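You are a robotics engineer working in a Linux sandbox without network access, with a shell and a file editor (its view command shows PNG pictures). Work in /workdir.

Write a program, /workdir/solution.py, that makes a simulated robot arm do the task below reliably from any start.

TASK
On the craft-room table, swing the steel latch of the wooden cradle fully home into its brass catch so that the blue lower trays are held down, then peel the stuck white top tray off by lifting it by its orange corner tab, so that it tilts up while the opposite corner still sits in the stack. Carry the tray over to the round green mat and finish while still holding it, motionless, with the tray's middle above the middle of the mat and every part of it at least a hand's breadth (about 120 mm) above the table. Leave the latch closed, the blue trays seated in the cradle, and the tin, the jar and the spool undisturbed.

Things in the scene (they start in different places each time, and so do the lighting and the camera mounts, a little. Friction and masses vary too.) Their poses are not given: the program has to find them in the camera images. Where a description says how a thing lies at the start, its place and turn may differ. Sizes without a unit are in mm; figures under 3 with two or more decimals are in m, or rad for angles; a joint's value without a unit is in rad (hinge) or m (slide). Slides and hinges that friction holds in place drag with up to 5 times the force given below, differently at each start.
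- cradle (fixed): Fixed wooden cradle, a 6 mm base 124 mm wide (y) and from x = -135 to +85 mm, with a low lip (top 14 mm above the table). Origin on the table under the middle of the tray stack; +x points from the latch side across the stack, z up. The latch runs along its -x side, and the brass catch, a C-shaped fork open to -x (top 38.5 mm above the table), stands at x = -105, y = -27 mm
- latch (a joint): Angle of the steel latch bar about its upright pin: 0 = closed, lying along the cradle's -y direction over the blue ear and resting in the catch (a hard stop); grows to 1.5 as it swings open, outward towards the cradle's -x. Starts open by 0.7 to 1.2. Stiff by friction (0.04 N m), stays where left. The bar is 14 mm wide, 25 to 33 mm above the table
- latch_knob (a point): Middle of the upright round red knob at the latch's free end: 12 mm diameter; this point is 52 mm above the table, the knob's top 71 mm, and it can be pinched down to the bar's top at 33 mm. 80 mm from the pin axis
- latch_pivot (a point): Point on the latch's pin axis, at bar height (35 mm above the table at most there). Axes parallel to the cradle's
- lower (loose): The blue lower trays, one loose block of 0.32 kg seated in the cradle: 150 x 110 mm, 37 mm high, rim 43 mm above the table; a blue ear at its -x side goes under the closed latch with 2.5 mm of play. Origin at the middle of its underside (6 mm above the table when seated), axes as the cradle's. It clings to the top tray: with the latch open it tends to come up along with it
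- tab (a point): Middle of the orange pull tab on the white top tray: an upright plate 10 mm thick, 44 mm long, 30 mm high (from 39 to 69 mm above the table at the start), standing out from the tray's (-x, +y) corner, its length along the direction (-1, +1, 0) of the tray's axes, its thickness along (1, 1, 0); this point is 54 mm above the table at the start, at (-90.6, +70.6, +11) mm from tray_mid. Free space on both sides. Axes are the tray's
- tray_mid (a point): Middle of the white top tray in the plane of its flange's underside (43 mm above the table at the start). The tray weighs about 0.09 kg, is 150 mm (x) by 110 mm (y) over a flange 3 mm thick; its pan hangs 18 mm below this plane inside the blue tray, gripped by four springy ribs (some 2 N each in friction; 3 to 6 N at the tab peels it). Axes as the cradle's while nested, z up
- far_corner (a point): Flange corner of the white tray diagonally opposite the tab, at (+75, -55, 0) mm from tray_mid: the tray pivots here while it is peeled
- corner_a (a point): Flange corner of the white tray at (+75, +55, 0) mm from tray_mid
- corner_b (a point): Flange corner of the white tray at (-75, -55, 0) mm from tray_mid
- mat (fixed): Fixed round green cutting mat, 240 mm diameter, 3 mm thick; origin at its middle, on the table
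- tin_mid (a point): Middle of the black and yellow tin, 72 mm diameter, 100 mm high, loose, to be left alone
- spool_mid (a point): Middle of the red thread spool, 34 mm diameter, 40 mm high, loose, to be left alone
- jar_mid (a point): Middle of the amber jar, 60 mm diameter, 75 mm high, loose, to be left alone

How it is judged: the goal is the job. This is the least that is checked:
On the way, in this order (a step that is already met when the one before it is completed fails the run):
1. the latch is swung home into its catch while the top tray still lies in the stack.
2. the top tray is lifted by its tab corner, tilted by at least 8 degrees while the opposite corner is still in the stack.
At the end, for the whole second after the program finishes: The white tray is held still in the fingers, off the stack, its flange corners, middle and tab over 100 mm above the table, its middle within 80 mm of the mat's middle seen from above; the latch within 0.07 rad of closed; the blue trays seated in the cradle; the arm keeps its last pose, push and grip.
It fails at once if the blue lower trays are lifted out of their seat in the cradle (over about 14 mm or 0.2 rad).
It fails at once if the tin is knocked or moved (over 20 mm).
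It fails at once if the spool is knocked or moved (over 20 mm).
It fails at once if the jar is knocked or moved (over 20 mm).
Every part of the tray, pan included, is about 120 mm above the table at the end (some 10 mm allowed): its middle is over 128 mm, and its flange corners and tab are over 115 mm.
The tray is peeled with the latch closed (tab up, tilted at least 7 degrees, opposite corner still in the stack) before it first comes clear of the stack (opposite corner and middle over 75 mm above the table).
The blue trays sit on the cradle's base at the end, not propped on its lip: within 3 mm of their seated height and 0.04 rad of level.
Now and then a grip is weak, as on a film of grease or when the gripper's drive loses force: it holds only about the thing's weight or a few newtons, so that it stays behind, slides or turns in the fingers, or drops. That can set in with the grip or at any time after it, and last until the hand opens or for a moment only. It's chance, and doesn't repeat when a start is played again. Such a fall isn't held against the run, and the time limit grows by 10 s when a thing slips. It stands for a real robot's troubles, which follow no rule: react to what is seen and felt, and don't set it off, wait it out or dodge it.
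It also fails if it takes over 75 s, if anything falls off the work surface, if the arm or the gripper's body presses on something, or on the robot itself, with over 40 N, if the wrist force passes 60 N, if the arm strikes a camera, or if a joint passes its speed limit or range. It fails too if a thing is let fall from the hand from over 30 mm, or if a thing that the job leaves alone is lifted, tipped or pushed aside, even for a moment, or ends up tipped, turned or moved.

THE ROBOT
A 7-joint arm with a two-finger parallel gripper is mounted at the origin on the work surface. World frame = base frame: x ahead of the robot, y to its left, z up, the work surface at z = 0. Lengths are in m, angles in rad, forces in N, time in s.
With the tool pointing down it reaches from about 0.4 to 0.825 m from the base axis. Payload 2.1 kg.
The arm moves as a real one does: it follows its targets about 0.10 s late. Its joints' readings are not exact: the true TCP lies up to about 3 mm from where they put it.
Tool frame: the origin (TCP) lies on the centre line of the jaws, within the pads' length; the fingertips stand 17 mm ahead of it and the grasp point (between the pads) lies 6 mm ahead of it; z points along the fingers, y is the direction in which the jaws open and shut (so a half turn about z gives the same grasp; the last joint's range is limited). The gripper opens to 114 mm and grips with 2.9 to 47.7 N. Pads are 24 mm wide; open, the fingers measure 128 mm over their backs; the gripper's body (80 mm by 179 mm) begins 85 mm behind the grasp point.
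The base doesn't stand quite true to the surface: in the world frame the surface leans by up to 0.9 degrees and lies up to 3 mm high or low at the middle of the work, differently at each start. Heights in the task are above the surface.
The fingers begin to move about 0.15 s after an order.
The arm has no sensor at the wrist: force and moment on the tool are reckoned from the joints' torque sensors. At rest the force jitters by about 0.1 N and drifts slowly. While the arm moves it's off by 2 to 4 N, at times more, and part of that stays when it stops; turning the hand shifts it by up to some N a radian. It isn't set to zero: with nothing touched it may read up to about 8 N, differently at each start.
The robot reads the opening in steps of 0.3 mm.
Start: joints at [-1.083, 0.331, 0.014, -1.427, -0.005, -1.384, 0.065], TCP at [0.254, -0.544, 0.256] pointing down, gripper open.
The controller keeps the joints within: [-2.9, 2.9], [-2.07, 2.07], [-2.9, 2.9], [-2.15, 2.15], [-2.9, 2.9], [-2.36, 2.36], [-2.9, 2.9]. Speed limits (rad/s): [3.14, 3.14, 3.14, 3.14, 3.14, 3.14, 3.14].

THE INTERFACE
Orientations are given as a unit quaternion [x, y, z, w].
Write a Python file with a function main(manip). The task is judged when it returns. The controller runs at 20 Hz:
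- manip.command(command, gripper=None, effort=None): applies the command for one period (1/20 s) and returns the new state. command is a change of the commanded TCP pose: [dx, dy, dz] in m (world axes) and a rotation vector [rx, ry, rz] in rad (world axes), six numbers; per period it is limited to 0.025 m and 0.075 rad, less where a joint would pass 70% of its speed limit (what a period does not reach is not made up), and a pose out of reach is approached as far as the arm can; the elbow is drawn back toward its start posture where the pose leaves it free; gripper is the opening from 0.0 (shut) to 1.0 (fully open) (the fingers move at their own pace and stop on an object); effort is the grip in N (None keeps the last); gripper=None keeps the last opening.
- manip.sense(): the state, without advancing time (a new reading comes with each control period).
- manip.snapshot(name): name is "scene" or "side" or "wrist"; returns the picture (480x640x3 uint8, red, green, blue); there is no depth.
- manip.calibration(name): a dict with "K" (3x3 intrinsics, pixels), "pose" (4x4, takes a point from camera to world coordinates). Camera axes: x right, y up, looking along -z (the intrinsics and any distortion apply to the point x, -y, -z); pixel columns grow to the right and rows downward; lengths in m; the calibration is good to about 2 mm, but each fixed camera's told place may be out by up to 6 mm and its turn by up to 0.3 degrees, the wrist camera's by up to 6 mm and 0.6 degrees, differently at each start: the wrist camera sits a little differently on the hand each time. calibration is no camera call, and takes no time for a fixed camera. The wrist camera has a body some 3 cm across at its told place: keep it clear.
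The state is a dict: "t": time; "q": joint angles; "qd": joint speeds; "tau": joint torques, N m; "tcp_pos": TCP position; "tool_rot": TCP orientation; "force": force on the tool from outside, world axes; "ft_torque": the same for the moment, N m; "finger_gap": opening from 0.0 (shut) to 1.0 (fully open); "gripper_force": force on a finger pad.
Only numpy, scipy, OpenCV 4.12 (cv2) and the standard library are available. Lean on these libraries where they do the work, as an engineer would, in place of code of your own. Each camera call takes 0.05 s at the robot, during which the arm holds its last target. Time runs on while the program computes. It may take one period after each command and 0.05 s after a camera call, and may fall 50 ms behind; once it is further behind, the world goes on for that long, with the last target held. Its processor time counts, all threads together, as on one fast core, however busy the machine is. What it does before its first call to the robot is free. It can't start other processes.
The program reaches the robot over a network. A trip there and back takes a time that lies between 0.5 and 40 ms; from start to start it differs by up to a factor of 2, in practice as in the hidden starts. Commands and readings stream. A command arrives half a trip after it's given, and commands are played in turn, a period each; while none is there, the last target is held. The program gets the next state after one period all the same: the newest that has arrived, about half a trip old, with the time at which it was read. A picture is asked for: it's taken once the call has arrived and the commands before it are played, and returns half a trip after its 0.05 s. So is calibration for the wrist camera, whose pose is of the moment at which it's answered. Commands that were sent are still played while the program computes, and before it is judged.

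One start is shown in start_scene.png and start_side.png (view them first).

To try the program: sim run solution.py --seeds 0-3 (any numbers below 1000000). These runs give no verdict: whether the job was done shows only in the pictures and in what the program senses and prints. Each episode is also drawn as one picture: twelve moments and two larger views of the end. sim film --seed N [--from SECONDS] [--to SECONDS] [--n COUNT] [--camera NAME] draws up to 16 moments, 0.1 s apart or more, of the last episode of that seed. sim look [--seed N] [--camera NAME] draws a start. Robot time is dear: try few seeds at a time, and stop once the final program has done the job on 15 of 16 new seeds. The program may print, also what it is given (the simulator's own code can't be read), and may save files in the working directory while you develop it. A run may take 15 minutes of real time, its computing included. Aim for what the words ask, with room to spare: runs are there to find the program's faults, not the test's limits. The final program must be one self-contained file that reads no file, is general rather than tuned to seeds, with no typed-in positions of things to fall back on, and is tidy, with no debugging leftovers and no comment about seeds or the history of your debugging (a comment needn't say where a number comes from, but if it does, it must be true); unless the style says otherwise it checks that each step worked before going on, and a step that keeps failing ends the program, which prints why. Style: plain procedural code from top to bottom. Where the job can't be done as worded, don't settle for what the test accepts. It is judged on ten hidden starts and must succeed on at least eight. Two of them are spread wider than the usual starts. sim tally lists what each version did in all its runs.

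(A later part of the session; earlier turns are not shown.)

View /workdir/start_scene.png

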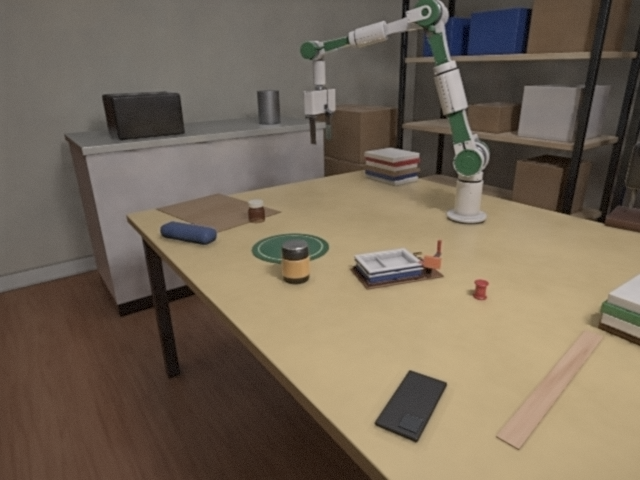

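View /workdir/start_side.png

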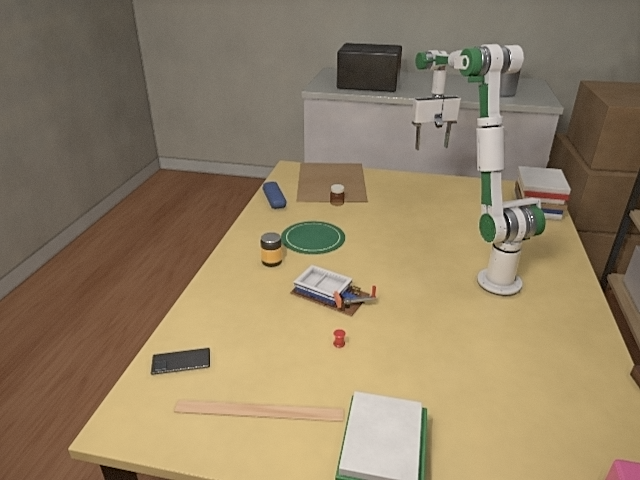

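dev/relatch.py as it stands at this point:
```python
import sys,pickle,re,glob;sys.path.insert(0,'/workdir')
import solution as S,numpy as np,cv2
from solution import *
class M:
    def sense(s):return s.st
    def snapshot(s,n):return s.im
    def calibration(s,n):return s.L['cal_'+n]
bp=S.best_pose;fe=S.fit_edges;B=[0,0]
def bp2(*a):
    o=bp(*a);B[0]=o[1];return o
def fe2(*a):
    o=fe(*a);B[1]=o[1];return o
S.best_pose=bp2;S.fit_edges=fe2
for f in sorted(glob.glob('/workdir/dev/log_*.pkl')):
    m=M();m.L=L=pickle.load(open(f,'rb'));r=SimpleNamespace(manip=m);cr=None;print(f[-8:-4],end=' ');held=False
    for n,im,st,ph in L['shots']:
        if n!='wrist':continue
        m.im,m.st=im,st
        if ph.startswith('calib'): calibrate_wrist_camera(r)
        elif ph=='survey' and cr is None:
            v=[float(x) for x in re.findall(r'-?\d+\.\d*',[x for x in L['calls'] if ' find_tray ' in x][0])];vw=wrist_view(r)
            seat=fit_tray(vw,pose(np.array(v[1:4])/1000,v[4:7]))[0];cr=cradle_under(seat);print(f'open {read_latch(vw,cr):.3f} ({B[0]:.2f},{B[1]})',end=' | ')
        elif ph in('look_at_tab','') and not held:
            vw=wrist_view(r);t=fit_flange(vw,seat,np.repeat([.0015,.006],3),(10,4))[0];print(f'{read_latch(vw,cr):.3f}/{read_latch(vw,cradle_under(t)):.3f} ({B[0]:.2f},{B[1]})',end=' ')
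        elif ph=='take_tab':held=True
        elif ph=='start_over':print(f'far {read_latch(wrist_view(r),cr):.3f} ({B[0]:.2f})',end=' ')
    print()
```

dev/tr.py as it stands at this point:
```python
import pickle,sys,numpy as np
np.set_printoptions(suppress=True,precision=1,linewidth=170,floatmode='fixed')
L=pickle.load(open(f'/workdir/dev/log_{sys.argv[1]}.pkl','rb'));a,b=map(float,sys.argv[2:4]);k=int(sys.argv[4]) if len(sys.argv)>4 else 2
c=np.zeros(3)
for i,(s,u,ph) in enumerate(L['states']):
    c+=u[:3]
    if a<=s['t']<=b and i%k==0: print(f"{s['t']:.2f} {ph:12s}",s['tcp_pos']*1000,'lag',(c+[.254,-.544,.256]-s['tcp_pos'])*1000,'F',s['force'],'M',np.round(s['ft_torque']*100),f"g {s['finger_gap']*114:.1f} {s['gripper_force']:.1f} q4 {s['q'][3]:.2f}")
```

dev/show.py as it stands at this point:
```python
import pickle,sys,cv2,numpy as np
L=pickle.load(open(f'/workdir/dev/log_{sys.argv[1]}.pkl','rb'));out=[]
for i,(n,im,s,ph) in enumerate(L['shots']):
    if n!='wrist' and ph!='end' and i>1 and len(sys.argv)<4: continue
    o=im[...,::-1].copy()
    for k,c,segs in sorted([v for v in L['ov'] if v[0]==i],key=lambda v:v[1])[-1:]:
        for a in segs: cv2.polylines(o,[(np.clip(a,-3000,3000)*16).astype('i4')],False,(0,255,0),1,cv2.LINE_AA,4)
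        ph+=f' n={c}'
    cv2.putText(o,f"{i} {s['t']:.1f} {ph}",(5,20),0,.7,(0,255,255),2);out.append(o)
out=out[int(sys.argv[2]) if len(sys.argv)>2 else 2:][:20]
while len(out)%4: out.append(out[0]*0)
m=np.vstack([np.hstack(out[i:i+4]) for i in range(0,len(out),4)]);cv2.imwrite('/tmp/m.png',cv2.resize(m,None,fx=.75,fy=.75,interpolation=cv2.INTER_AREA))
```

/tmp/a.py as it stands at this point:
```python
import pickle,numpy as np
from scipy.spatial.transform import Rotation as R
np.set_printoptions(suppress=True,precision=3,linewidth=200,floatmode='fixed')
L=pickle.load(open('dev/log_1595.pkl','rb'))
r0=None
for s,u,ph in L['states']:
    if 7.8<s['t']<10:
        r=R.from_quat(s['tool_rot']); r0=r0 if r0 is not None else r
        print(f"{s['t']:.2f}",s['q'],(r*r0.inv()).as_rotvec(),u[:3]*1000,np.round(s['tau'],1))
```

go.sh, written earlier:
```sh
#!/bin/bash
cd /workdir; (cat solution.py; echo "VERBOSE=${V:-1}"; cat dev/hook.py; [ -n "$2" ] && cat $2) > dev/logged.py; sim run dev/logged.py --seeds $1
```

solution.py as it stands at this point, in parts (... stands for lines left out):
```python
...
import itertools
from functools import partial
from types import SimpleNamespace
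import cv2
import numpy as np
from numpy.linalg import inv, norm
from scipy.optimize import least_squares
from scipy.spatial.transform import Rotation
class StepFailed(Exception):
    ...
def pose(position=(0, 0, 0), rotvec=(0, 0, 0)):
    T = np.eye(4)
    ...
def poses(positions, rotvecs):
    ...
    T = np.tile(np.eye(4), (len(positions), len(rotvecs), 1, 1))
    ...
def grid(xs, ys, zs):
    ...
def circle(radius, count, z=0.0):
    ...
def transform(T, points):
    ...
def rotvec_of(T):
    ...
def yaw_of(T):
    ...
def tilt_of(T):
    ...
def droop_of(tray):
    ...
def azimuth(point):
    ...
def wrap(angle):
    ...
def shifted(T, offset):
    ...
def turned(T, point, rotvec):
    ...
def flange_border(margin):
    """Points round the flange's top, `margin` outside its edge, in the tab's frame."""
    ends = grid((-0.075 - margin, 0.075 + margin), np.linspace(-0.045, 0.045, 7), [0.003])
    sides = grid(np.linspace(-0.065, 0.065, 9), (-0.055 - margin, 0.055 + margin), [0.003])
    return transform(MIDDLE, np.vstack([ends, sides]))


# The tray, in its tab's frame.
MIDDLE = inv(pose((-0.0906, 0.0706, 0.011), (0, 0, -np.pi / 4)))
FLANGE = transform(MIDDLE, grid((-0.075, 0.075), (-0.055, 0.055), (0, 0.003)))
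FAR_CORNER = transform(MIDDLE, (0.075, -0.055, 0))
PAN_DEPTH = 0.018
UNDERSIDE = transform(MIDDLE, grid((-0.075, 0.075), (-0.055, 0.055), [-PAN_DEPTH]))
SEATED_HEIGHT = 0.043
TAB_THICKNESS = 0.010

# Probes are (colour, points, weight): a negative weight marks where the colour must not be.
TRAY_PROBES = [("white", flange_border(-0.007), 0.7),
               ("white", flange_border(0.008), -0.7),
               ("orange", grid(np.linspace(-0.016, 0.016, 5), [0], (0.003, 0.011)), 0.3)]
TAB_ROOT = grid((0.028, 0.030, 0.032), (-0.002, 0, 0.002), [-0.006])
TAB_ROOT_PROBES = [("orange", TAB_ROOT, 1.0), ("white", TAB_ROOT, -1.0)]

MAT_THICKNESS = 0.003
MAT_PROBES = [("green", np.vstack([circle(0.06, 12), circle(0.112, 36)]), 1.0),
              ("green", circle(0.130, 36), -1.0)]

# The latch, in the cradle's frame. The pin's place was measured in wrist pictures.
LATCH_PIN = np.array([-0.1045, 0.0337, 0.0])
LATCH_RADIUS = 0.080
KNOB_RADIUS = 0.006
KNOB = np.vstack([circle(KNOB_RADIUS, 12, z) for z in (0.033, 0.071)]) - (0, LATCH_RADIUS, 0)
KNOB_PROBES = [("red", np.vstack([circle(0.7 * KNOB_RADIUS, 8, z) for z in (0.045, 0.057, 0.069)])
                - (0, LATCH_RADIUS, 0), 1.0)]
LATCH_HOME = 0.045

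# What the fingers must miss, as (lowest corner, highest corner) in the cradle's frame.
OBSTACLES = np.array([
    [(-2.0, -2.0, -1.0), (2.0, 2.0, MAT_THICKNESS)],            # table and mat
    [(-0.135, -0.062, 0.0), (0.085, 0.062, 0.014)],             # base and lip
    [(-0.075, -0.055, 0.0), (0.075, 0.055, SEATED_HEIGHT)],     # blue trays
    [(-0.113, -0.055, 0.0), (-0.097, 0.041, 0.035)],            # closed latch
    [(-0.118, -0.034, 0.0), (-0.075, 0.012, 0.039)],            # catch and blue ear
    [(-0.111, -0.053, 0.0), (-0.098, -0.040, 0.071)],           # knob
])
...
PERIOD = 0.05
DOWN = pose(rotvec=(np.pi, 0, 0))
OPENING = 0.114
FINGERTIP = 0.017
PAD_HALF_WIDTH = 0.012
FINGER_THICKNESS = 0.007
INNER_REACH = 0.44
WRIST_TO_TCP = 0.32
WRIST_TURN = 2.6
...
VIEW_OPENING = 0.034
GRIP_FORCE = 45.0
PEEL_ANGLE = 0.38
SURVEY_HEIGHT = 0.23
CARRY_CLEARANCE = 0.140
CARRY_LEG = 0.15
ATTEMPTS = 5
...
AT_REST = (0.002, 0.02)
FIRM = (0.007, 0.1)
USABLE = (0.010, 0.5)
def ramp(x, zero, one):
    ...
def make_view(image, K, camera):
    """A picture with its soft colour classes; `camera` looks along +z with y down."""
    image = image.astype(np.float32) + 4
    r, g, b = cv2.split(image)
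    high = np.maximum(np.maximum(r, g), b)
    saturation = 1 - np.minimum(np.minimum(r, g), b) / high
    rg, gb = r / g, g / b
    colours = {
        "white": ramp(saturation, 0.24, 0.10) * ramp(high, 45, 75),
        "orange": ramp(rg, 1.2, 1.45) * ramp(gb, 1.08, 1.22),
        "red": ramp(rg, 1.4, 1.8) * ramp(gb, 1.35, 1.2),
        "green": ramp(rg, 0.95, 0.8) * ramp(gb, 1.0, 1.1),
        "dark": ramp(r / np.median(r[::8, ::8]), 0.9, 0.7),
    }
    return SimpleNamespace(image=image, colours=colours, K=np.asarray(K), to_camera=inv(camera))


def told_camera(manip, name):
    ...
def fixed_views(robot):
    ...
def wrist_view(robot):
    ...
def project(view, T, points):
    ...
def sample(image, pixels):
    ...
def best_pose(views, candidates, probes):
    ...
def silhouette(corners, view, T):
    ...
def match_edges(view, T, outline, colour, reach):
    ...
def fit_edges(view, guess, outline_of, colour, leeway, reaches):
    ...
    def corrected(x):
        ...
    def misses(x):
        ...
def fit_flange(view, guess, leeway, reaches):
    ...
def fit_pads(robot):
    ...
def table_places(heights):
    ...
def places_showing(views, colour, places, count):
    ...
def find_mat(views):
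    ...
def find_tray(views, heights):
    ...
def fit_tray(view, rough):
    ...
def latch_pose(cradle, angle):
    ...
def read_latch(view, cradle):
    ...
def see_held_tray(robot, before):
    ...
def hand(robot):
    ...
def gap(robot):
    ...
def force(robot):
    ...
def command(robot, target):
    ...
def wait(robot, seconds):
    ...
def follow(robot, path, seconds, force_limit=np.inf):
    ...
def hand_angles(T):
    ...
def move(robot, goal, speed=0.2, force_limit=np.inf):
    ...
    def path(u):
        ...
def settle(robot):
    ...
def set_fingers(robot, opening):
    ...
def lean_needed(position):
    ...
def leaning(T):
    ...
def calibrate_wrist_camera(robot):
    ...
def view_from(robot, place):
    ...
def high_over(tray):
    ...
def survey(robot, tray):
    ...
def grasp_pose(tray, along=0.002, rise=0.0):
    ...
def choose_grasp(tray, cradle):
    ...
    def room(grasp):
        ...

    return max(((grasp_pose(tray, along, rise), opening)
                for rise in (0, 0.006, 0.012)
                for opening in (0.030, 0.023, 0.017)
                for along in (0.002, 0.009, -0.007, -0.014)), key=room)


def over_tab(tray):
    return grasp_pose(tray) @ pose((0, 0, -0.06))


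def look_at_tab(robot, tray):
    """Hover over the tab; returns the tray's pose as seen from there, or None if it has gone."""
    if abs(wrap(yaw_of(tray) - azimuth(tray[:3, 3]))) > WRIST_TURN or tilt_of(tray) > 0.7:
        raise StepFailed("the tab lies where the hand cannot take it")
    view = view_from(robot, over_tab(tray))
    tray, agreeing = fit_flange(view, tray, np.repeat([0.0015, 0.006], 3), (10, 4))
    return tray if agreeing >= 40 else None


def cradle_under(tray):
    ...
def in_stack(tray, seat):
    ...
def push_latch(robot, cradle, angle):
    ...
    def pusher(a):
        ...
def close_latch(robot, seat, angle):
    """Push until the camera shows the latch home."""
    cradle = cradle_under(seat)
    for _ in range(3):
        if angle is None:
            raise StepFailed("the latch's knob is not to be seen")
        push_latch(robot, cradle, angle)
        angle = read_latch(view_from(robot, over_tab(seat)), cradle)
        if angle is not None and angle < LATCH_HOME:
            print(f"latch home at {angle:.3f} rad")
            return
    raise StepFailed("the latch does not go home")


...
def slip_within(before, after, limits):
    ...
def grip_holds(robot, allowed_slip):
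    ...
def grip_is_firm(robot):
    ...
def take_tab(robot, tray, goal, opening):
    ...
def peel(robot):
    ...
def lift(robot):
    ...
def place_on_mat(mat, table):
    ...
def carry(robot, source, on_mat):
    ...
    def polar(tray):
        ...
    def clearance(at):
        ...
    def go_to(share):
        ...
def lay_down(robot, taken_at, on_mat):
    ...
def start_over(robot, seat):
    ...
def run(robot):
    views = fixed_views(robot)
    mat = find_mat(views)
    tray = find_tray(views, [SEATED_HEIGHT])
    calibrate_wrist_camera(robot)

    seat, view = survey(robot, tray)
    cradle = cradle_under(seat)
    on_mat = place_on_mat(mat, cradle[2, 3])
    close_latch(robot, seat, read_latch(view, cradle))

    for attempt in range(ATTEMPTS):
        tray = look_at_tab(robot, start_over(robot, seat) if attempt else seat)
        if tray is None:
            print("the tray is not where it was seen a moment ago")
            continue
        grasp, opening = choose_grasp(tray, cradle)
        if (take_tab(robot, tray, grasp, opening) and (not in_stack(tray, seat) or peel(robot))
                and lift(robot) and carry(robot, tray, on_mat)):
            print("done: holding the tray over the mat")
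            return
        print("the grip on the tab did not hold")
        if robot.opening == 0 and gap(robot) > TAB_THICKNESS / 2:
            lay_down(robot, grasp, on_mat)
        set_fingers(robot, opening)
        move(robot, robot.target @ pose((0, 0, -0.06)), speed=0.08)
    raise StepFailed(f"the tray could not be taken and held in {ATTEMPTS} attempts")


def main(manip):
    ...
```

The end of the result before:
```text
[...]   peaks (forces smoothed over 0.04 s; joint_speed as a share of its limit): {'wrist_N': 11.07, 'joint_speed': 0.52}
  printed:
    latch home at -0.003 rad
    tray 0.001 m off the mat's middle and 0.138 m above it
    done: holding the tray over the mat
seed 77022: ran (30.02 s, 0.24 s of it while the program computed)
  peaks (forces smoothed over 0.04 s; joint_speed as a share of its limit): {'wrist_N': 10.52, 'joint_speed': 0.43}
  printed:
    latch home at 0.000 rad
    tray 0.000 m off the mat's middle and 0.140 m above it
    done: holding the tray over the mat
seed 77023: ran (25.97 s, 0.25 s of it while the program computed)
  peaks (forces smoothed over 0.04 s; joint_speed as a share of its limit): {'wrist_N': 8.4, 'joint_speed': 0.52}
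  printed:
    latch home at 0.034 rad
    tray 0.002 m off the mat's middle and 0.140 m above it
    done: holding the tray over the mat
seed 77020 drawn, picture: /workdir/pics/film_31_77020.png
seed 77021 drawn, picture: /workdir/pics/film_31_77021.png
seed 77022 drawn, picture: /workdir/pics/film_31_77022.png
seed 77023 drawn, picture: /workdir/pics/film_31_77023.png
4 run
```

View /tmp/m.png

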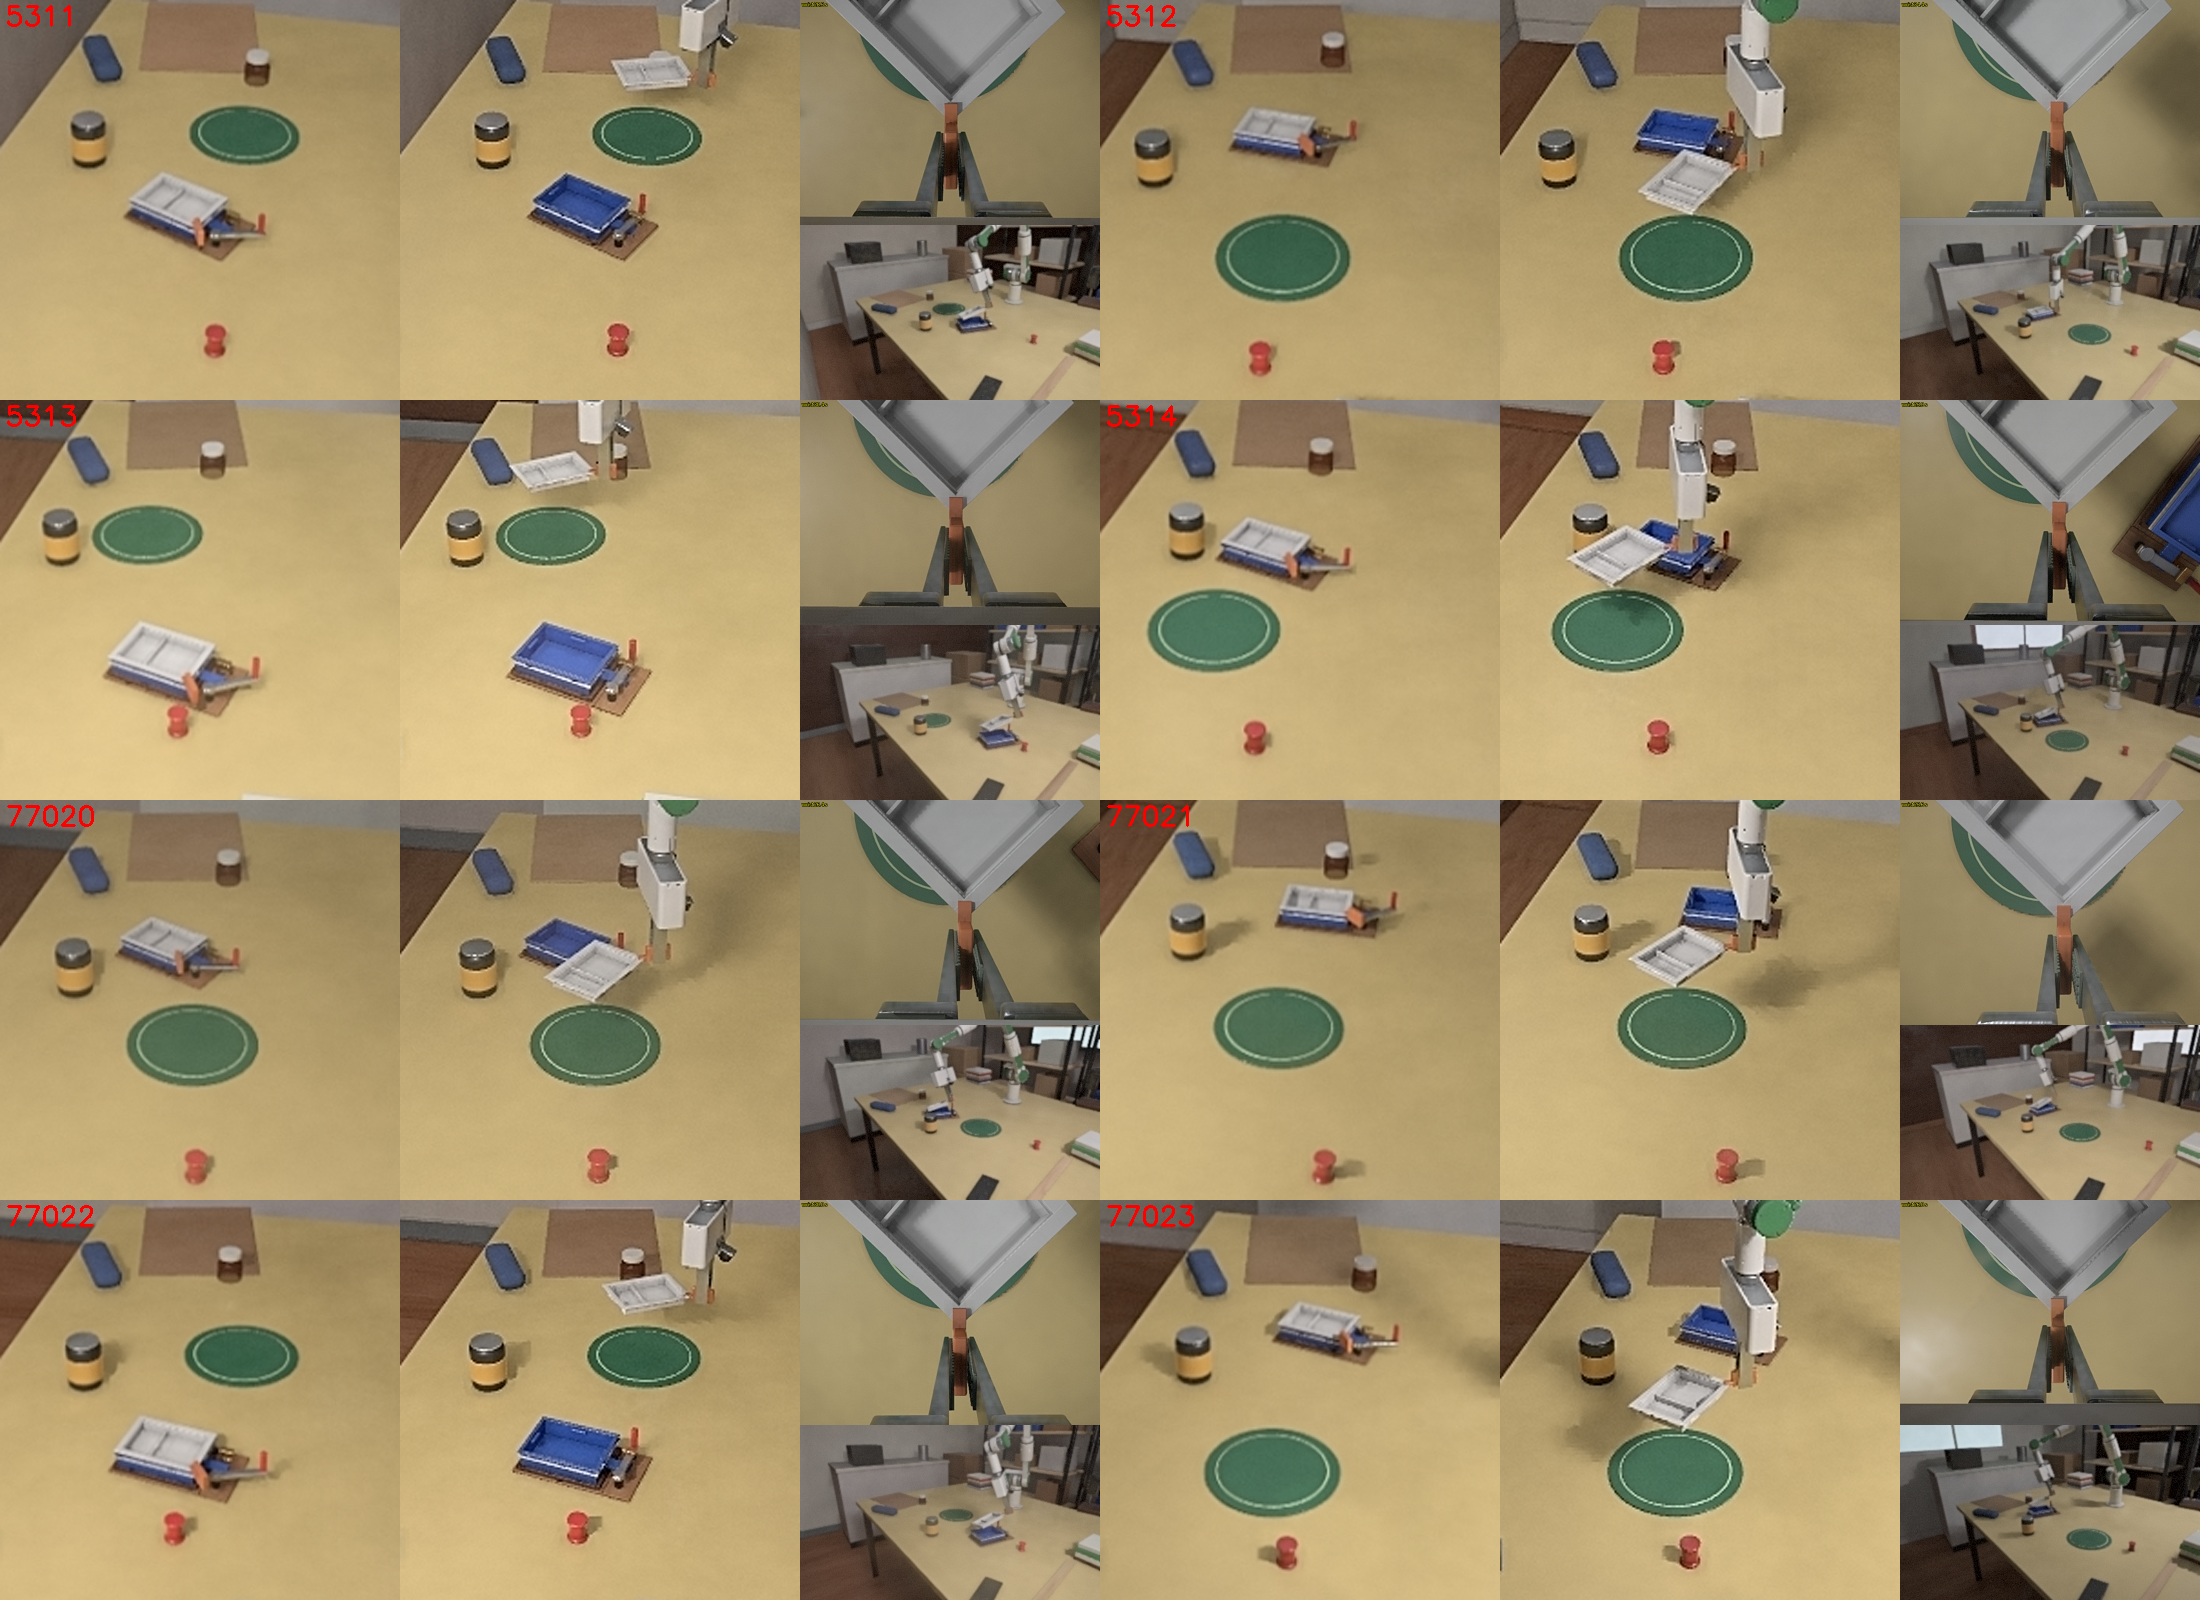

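```bash
cd /workdir; mkdir -p dev/old; mv dev/log_*.pkl dev/old/; dev/go.sh 77023 | tee /tmp/o.txt; T=$(awk '/ log /{print $2}' /tmp/o.txt); python3 dev/relatch.py; python3 dev/tr.py $T 7.6 10.6 2; python3 dev/show.py $T 2
```

```text
seed 77023: ran (27.03 s, 0.17 s of it while the program computed)
  peaks (forces smoothed over 0.04 s; joint_speed as a share of its limit): {'wrist_N': 8.51, 'joint_speed': 0.52}
  printed:
    0.10 find_mat [0.55  0.26  0.003] score=0.77
    0.21 find_tray [ 489.  -112.7   54. ] [ 0.     0.    -1.134] score=0.50
    0.26 calibrate_wrist_camera None n=[42]
    3.08 survey [ 491.9 -122.6   54.5] [-0.013 -0.02  -1.001] | view score=0.94 n=[110, 110, 110, 110, 110]
    3.08 read_latch 1.012 score=0.34
    10.32 push_latch None
    11.88 read_latch 0.037 score=0.74
    latch home at 0.037 rad
    12.93 look_at_tab [ 491.2 -121.1   54.1] [-0.012 -0.019 -1.001] n=[95]
    12.93 choose_grasp [ 492.2 -122.7   57.1] [ 2.746 -1.502  0.028] | 0.030
    15.38 see_held_tray rel [-2.6 -0.1 -3. ] [-0.     0.008  0.001] n=112 grip=45.0 gap=9.8
    15.38 take_tab True
    18.12 see_held_tray rel [-2.2  0.2 -3.1] [ 0.     0.011 -0.002] n=111 grip=45.0 gap=9.8
    18.12 peel True
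    19.43 see_held_tray rel [-2.   0.5 -3.2] [ 0.001  0.009 -0.003] n=110 grip=45.0 gap=9.8
    19.43 lift True
    20.77 see_held_tray rel [-2.5  0.  -3.2] [0.002 0.004 0.001] n=111 grip=45.0 gap=9.8
    21.93 see_held_tray rel [-2.5  0.2 -3.2] [ 0.002 -0.001  0.001] n=110 grip=45.0 gap=9.8
    23.02 see_held_tray rel [-2.5  0.3 -3.2] [ 0.002 -0.001  0.001] n=112 grip=45.0 gap=9.8
    24.13 see_held_tray rel [-2.5  0.4 -3.2] [ 0.002 -0.001  0.   ] n=103 grip=45.0 gap=9.8
    24.58 see_held_tray rel [-2.5  0.4 -3.2] [ 0.002 -0.002 -0.   ] n=103 grip=45.0 gap=9.8
    tray 0.002 m off the mat's middle and 0.140 m above it
    24.58 carry True
    done: holding the tray over the mat
    log 5734
seed 77023 drawn, picture: /workdir/pics/film_32_77023.png
1 run
5734 open 1.012 (0.34,9) | 0.031/-0.001 (0.78,7) 0.037/-0.001 (0.79,10) 
7.62 push_latch   [ 421.4 -222.5   66.4] lag [ 7.8 -4.1  2.7] F [-1.1  3.9 -1.9] M [ 38.0  14.0 -29.0] g 0.6 0.9 q4 -1.99
7.72 push_latch   [ 423.8 -224.0   66.5] lag [ 6.8 -3.4  2.6] F [-3.0  2.1 -2.4] M [31.0 41.0 -6.0] g 0.6 1.0 q4 -1.99
7.83 push_latch   [ 426.5 -225.6   67.1] lag [ 4.8 -2.3  2.1] F [-2.7  4.9 -2.8] M [ 49.0  36.0 -34.0] g 0.6 1.0 q4 -1.98
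7.92 push_latch   [ 428.8 -226.6   67.7] lag [ 2.9 -1.5  1.5] F [-1.2  4.0 -2.2] M [ 44.0  29.0 -34.0] g 0.6 1.0 q4 -1.98
8.03 push_latch   [ 430.3 -227.2   68.1] lag [ 1.6 -0.9  1.1] F [-2.0  4.5 -2.6] M [ 51.0  31.0 -31.0] g 0.6 1.0 q4 -1.97
8.12 push_latch   [ 430.9 -227.5   68.3] lag [ 0.9 -0.7  0.8] F [-0.9  2.8 -1.9] M [ 42.0  27.0 -19.0] g 0.6 1.0 q4 -1.97
8.22 push_latch   [ 431.3 -227.6   68.5] lag [ 0.6 -0.5  0.7] F [-0.3  3.7 -2.1] M [ 47.0  21.0 -30.0] g 0.6 1.0 q4 -1.97
8.32 push_latch   [ 431.4 -227.7   68.6] lag [ 0.8 -0.5  0.6] F [-0.3  3.8 -2.5] M [ 47.0  20.0 -31.0] g 0.6 1.0 q4 -1.97
8.43 push_latch   [ 432.0 -227.9   68.6] lag [ 1.0 -0.5  0.5] F [-1.0  3.1 -1.7] M [ 44.0  33.0 -22.0] g 0.6 1.0 q4 -1.97
8.53 push_latch   [ 432.9 -228.2   68.7] lag [ 0.9 -0.4  0.5] F [-0.8  1.8 -1.7] M [ 31.0  33.0 -11.0] g 0.6 1.0 q4 -1.97
8.62 push_latch   [ 433.9 -228.5   68.7] lag [ 0.8 -0.2  0.5] F [-0.9  2.5 -2.0] M [ 36.0  31.0 -17.0] g 0.6 1.0 q4 -1.97
8.72 push_latch   [ 434.6 -228.7   68.7] lag [ 0.8 -0.2  0.5] F [-1.3  2.0 -2.3] M [ 34.0  36.0 -12.0] g 0.6 1.1 q4 -1.96
8.82 push_latch   [ 434.6 -228.8   68.7] lag [ 1.5 -0.3  0.6] F [-2.7  2.6 -1.7] M [ 37.0  51.0 -12.0] g 0.6 1.6 q4 -1.96
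8.93 push_latch   [ 434.7 -228.8   68.6] lag [ 2.3 -0.5  0.6] F [-3.5  2.8 -0.5] M [ 47.0  72.0 -14.0] g 0.6 2.3 q4 -1.96
9.03 push_latch   [ 434.8 -228.8   68.6] lag [ 3.0 -0.6  0.7] F [-5.0  3.3  0.8] M [ 55.0  99.0 -11.0] g 0.6 3.1 q4 -1.96
9.12 push_latch   [ 434.8 -228.8   68.6] lag [ 3.7 -0.8  0.7] F [-6.0  3.5  2.3] M [ 65.0 122.0  -8.0] g 0.6 3.6 q4 -1.96
9.22 push_latch   [ 434.8 -228.8   68.6] lag [ 3.4 -0.7  0.7] F [-6.6  3.6  3.0] M [ 68.0 130.0  -4.0] g 0.6 3.9 q4 -1.95
9.32 push_latch   [ 434.8 -228.8   68.6] lag [ 1.7 -0.3  0.6] F [-6.0  3.4  2.0] M [ 65.0 120.0  -6.0] g 0.6 3.6 q4 -1.95
9.43 push_latch   [ 434.8 -228.8   68.6] lag [-1.2  0.3  0.6] F [-5.8  3.7  1.4] M [ 67.0 111.0  -7.0] g 0.6 3.4 q4 -1.95
9.53 push_latch   [ 434.7 -228.8   68.6] lag [-3.9  0.9  0.5] F [-2.9  2.9 -0.6] M [50.0 58.0 -9.0] g 0.6 1.8 q4 -1.96
9.62 push_latch   [ 434.4 -228.8   69.0] lag [-5.3  1.3  0.2] F [-0.4  0.7 -0.9] M [11.0  3.0 -4.0] g 0.6 0.2 q4 -1.96
9.72 push_latch   [ 433.2 -228.8   69.6] lag [-4.4  1.4 -0.5] F [ 1.7  2.4 -0.9] M [ 19.0 -23.0 -33.0] g 0.6 0.0 q4 -1.97
9.82 push_latch   [ 431.0 -228.4   69.5] lag [-2.2  1.0  1.4] F [ 3.0  2.6 -1.1] M [ 20.0 -33.0 -39.0] g 0.6 0.0 q4 -1.97
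9.93 push_latch   [ 429.6 -227.7   71.6] lag [-0.8  0.2  8.0] F [ 3.4  2.9 -2.1] M [ 18.0 -46.0 -42.0] g 0.6 0.0 q4 -1.97
10.03 push_latch   [ 427.2 -226.7   79.8] lag [ 1.6 -0.8 14.3] F [ 0.3  2.7 -2.4] M [ 17.0 -21.0 -28.0] g 0.6 0.0 q4 -1.96
10.12 push_latch   [ 426.8 -226.5   94.4] lag [ 1.9 -0.9 14.2] F [ 1.4  2.2 -2.6] M [  7.0 -37.0 -27.0] g 0.6 0.0 q4 -1.95
10.22 push_latch   [ 427.8 -226.9  108.3] lag [ 0.9 -0.6  9.0] F [ 1.2  2.9 -0.5] M [ 22.0 -20.0 -35.0] g 0.6 0.0 q4 -1.93
10.32 push_latch   [ 428.3 -227.1  116.5] lag [ 0.5 -0.4  2.6] F [ 1.1  2.5 -2.1] M [ 12.0 -36.0 -31.0] g 0.6 0.0 q4 -1.92
10.43              [ 428.2 -227.0  118.3] lag [1.0 0.2 0.8] F [ 1.5  2.4 -2.8] M [ 10.0 -40.0 -33.0] g 0.6 0.0 q4 -1.92
10.53              [ 428.6 -226.0  118.6] lag [3.0 3.2 0.4] F [ 1.4  2.5 -3.6] M [  6.0 -47.0 -33.0] g 3.4 0.0 q4 -1.92
```

```bash
cd /workdir; cat > /tmp/a.py <<'E'
import sys,pickle,re,glob;sys.path.insert(0,'/workdir')
import solution as S,numpy as np,cv2
from solution import *
np.set_printoptions(suppress=True,precision=2)
class M:
    def sense(s):return s.st
    def snapshot(s,n):return s.im
    def calibration(s,n):return s.L['cal_'+n]
o=[]
for f in sorted(glob.glob('/workdir/dev/log_*.pkl'))+sorted(glob.glob('/workdir/dev/old/log_*.pkl')):
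    m=M();m.L=L=pickle.load(open(f,'rb'));r=SimpleNamespace(manip=m)
    for n,im,st,ph in L['shots']:
        if n!='wrist':continue
        m.im,m.st=im,st
        if ph.startswith('calib'): calibrate_wrist_camera(r)
        elif ph=='survey':
            v=[float(x) for x in re.findall(r'-?\d+\.\d*',[x for x in L['calls'] if ' find_tray ' in x][0])];vw=wrist_view(r)
            seat=fit_tray(vw,pose(np.array(v[1:4])/1000,v[4:7]))[0];cr=cradle_under(seat);a=read_latch(vw,cr)
            p=project(vw,latch_pose(cr,a),KNOB_PROBES[0][1]);c=sample(vw.image,p[None])[0]
            t=sample(vw.image,project(vw,seat,TRAY_PROBES[2][1])[None])[0];w=sample(vw.image,project(vw,cr,grid([-.128],np.linspace(-.055,-.02,6),[.006]))[None])[0]
            q=lambda c:f'rg {np.percentile(c[:,0]/c[:,1],[20,50,80])} gb {np.percentile(c[:,1]/c[:,2],[20,50,80])}'
            print(f[-8:-4],'knob',q(c),'tab',q(t),'wood',q(w))
            u=p.mean(0).astype(int);o.append(cv2.resize(im[u[1]-50:u[1]+50,u[0]-70:u[0]+30,::-1],None,fx=3,fy=3));break
o+=[o[0]*0];cv2.imwrite('/tmp/m.png',np.vstack([np.hstack(o[:5]),np.hstack(o[5:10])]))
E
python3 /tmp/a.py
```

View /tmp/m.png

```text
5734 knob rg [1.38 1.56 1.66] gb [1.1  1.26 1.35] tab rg [1.41 1.42 1.43] gb [1.31 1.32 1.34] wood rg [1.24 1.24 1.25] gb [1.24 1.24 1.25]
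0580 knob rg [1.73 1.87 2.  ] gb [1.13 1.18 1.25] tab rg [1.54 1.55 1.55] gb [1.34 1.35 1.36] wood rg [1.3  1.3  1.31] gb [1.25 1.25 1.26]
1595 knob rg [1.68 1.98 2.19] gb [1.08 1.19 1.32] tab rg [1.06 1.25 1.5 ] gb [1.12 1.19 1.37] wood rg [1.41 1.42 1.53] gb [1.35 1.42 1.67]
1834 knob rg [1.76 2.   2.09] gb [1.09 1.16 1.31] tab rg [1.59 1.6  1.6 ] gb [1.4  1.41 1.42] wood rg [1.27 1.27 1.28] gb [1.23 1.27 1.35]
2001 knob rg [1.79 1.98 2.22] gb [1.08 1.23 1.38] tab rg [1.48 1.49 1.49] gb [1.35 1.36 1.37] wood rg [1.3  1.32 1.33] gb [1.26 1.32 1.41]
2297 knob rg [1.53 1.72 1.92] gb [1.13 1.21 1.34] tab rg [1.56 1.58 1.58] gb [1.32 1.33 1.34] wood rg [1.26 1.28 1.3 ] gb [1.22 1.25 1.36]
7927 knob rg [1.77 1.92 2.13] gb [1.04 1.14 1.27] tab rg [1.67 1.68 1.69] gb [1.39 1.4  1.41] wood rg [1.31 1.34 1.36] gb [1.25 1.31 1.38]
8949 knob rg [1.66 1.94 2.02] gb [1.08 1.21 1.36] tab rg [1.46 1.47 1.48] gb [1.3  1.32 1.33] wood rg [1.29 1.31 1.39] gb [1.29 1.31 1.56]
9310 knob rg [1.69 1.98 2.13] gb [1.06 1.21 1.38] tab rg [1.5  1.51 1.52] gb [1.38 1.38 1.39] wood rg [1.31 1.38 1.44] gb [1.3  1.47 1.55]
```

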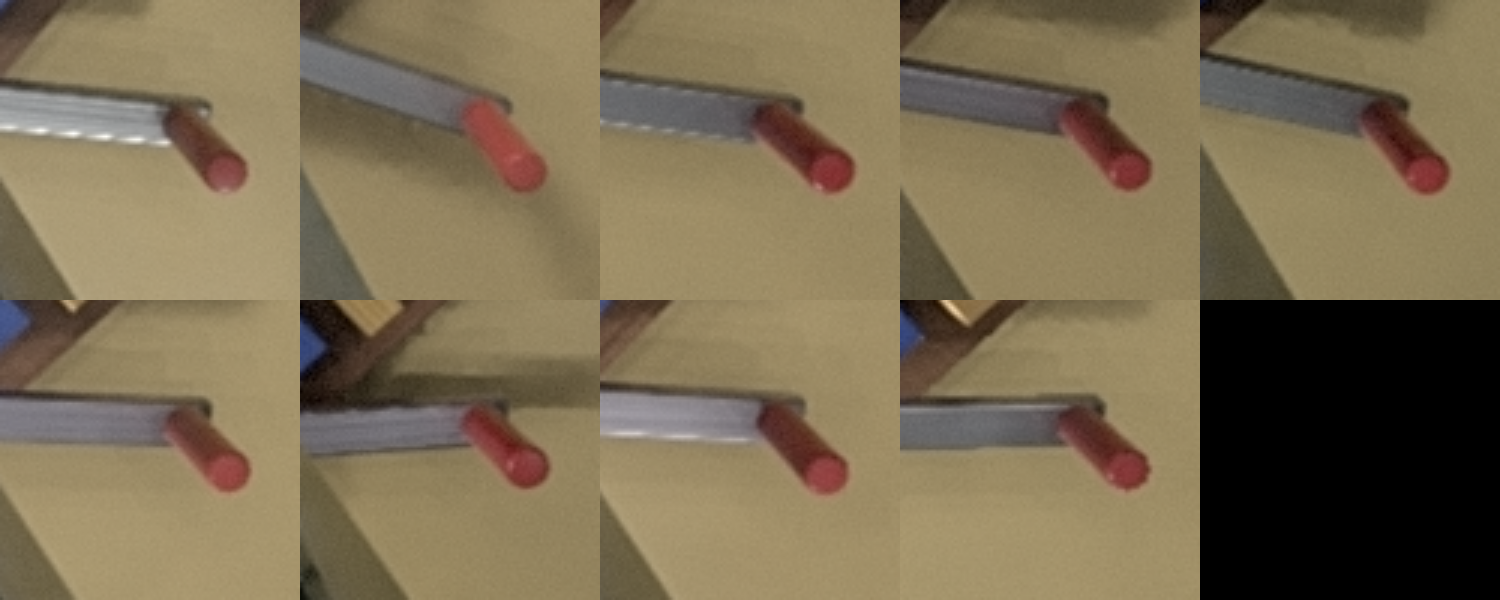

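```bash
cd /workdir; python3 - <<'E'
s=open('/workdir/solution.py').read()
def rep(a,b):
    global s
    assert a in s,a
    s=s.replace(a,b)
rep('"red": ramp(rg, 1.4, 1.8) * ramp(gb, 1.35, 1.2)','"red": ramp(rg / gb, 1.08, 1.3) * ramp(rg, 1.15, 1.3)')
rep("LATCH_HOME = 0.045","LATCH_HOME = 0.04")
rep('''"""Hover over the tab; returns the tray's pose as seen from there, or None if it has gone."""''','''"""Hover over the tab; returns the tray's pose as seen from there (None if it has gone) and the view."""''')
rep("    return tray if agreeing >= 40 else None\n\n\ndef cradle_under","    return (tray if agreeing >= 40 else None), view\n\n\ndef cradle_under")
rep('''        angle = read_latch(view_from(robot, over_tab(seat)), cradle)
''','''        # The tray in the same picture is the best reference: the arm's own errors drop out.
        tray, view = look_at_tab(robot, seat)
        angle = read_latch(view, cradle if tray is None else cradle_under(tray))
''')
rep("        tray = look_at_tab(robot, start_over","        tray, _ = look_at_tab(robot, start_over")
rep('''def over_tab(tray):
    return grasp_pose(tray) @ pose((0, 0, -0.06))


''','')
rep("view_from(robot, over_tab(tray))","view_from(robot, grasp_pose(tray) @ pose((0, 0, -0.06)))")
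open('/workdir/solution.py','w').write(s)
E
mv dev/old/*.pkl dev/; python3 dev/relatch.py
cat > /tmp/b.py <<'E'
import sys,pickle,glob;sys.path.insert(0,'/workdir')
from solution import *
for f in sorted(glob.glob('/workdir/dev/log_*.pkl')):
    L=pickle.load(open(f,'rb'));V=[make_view(im,L['cal_'+n]['K'],L['cal_'+n]['pose']@DOWN) for n,im,_,_ in L['shots'][:2]]
    pl=places_showing(V,'white',table_places([.043]),500);y=grid([0],[0],np.radians(np.arange(0,360,10)))
    T,a=best_pose(V,poses(pl,y)@inv(MIDDLE),TRAY_PROBES);far=pl[norm(pl-(T@MIDDLE)[:3,3],axis=1)>.08]
    print(f[-8:-4],f'tray {a:.2f} elsewhere {best_pose(V,poses(far,y)@inv(MIDDLE),TRAY_PROBES)[1]:.2f}')
E
python3 /tmp/b.py; printf 'INNER_REACH=0.56\nWRIST_TURN=1.35\n' > dev/wide.py; dev/go.sh 13 dev/wide.py
```

```text
0580 open 1.182 (0.99,17) | -0.008/0.001 (1.00,18) 
1595 open 1.018 (0.89,16) | 0.004/0.001 (1.00,23) 
1834 open 1.056 (0.91,15) | -0.006/-0.001 (1.00,17) 
2001 open 0.953 (0.85,16) | -0.014/-0.000 (1.00,20) -0.016/0.001 (1.00,20) far -0.013 (0.92) far 0.000 (0.90) 
2297 open 0.813 (0.81,12) | -0.014/0.000 (0.99,20) 
5734 open 1.020 (0.63,13) | 0.016/0.001 (0.98,16) 0.017/0.001 (0.99,17) 
7927 open 0.708 (0.92,15) | 0.001/-0.000 (1.00,23) 0.002/-0.000 (1.00,22) far -0.015 (0.95) 
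8949 open 0.915 (0.87,16) | 0.001/0.003 (1.00,23) -0.006/-0.002 (1.00,22) far -0.012 (0.92) far -0.009 (0.90) 
9310 open 0.745 (0.91,17) | -0.000/-0.002 (1.00,23) 
0580 tray 0.65 elsewhere 0.27
1595 tray 0.42 elsewhere 0.28
1834 tray 0.59 elsewhere 0.28
2001 tray 0.59 elsewhere 0.30
2297 tray 0.50 elsewhere 0.26
5734 tray 0.50 elsewhere 0.27
7927 tray 0.60 elsewhere 0.25
8949 tray 0.67 elsewhere 0.33
9310 tray 0.59 elsewhere 0.24
seed 13: ran (15.14 s, 0.23 s of it while the program computed)
  peaks (forces smoothed over 0.04 s; joint_speed as a share of its limit): {'wrist_N': 9.43, 'joint_speed': 0.28}
  printed:
    0.10 find_mat [ 0.62  -0.09   0.003] score=0.69
    0.23 find_tray [393.  415.3  54. ] [ 0.    0.   -0.96] score=0.61
    0.29 calibrate_wrist_camera None n=[42]
    5.39 survey [399.9 415.1  57.8] [-0.006  0.007 -0.996] | view score=1.00 n=[110, 110, 110, 110, 110]
    5.44 read_latch 0.759 score=0.89
    12.69 push_latch None
    stopped: the tab lies where the hand cannot take it
    log 0342
seed 13 drawn, picture: /workdir/pics/film_33_13.png
1 run
```

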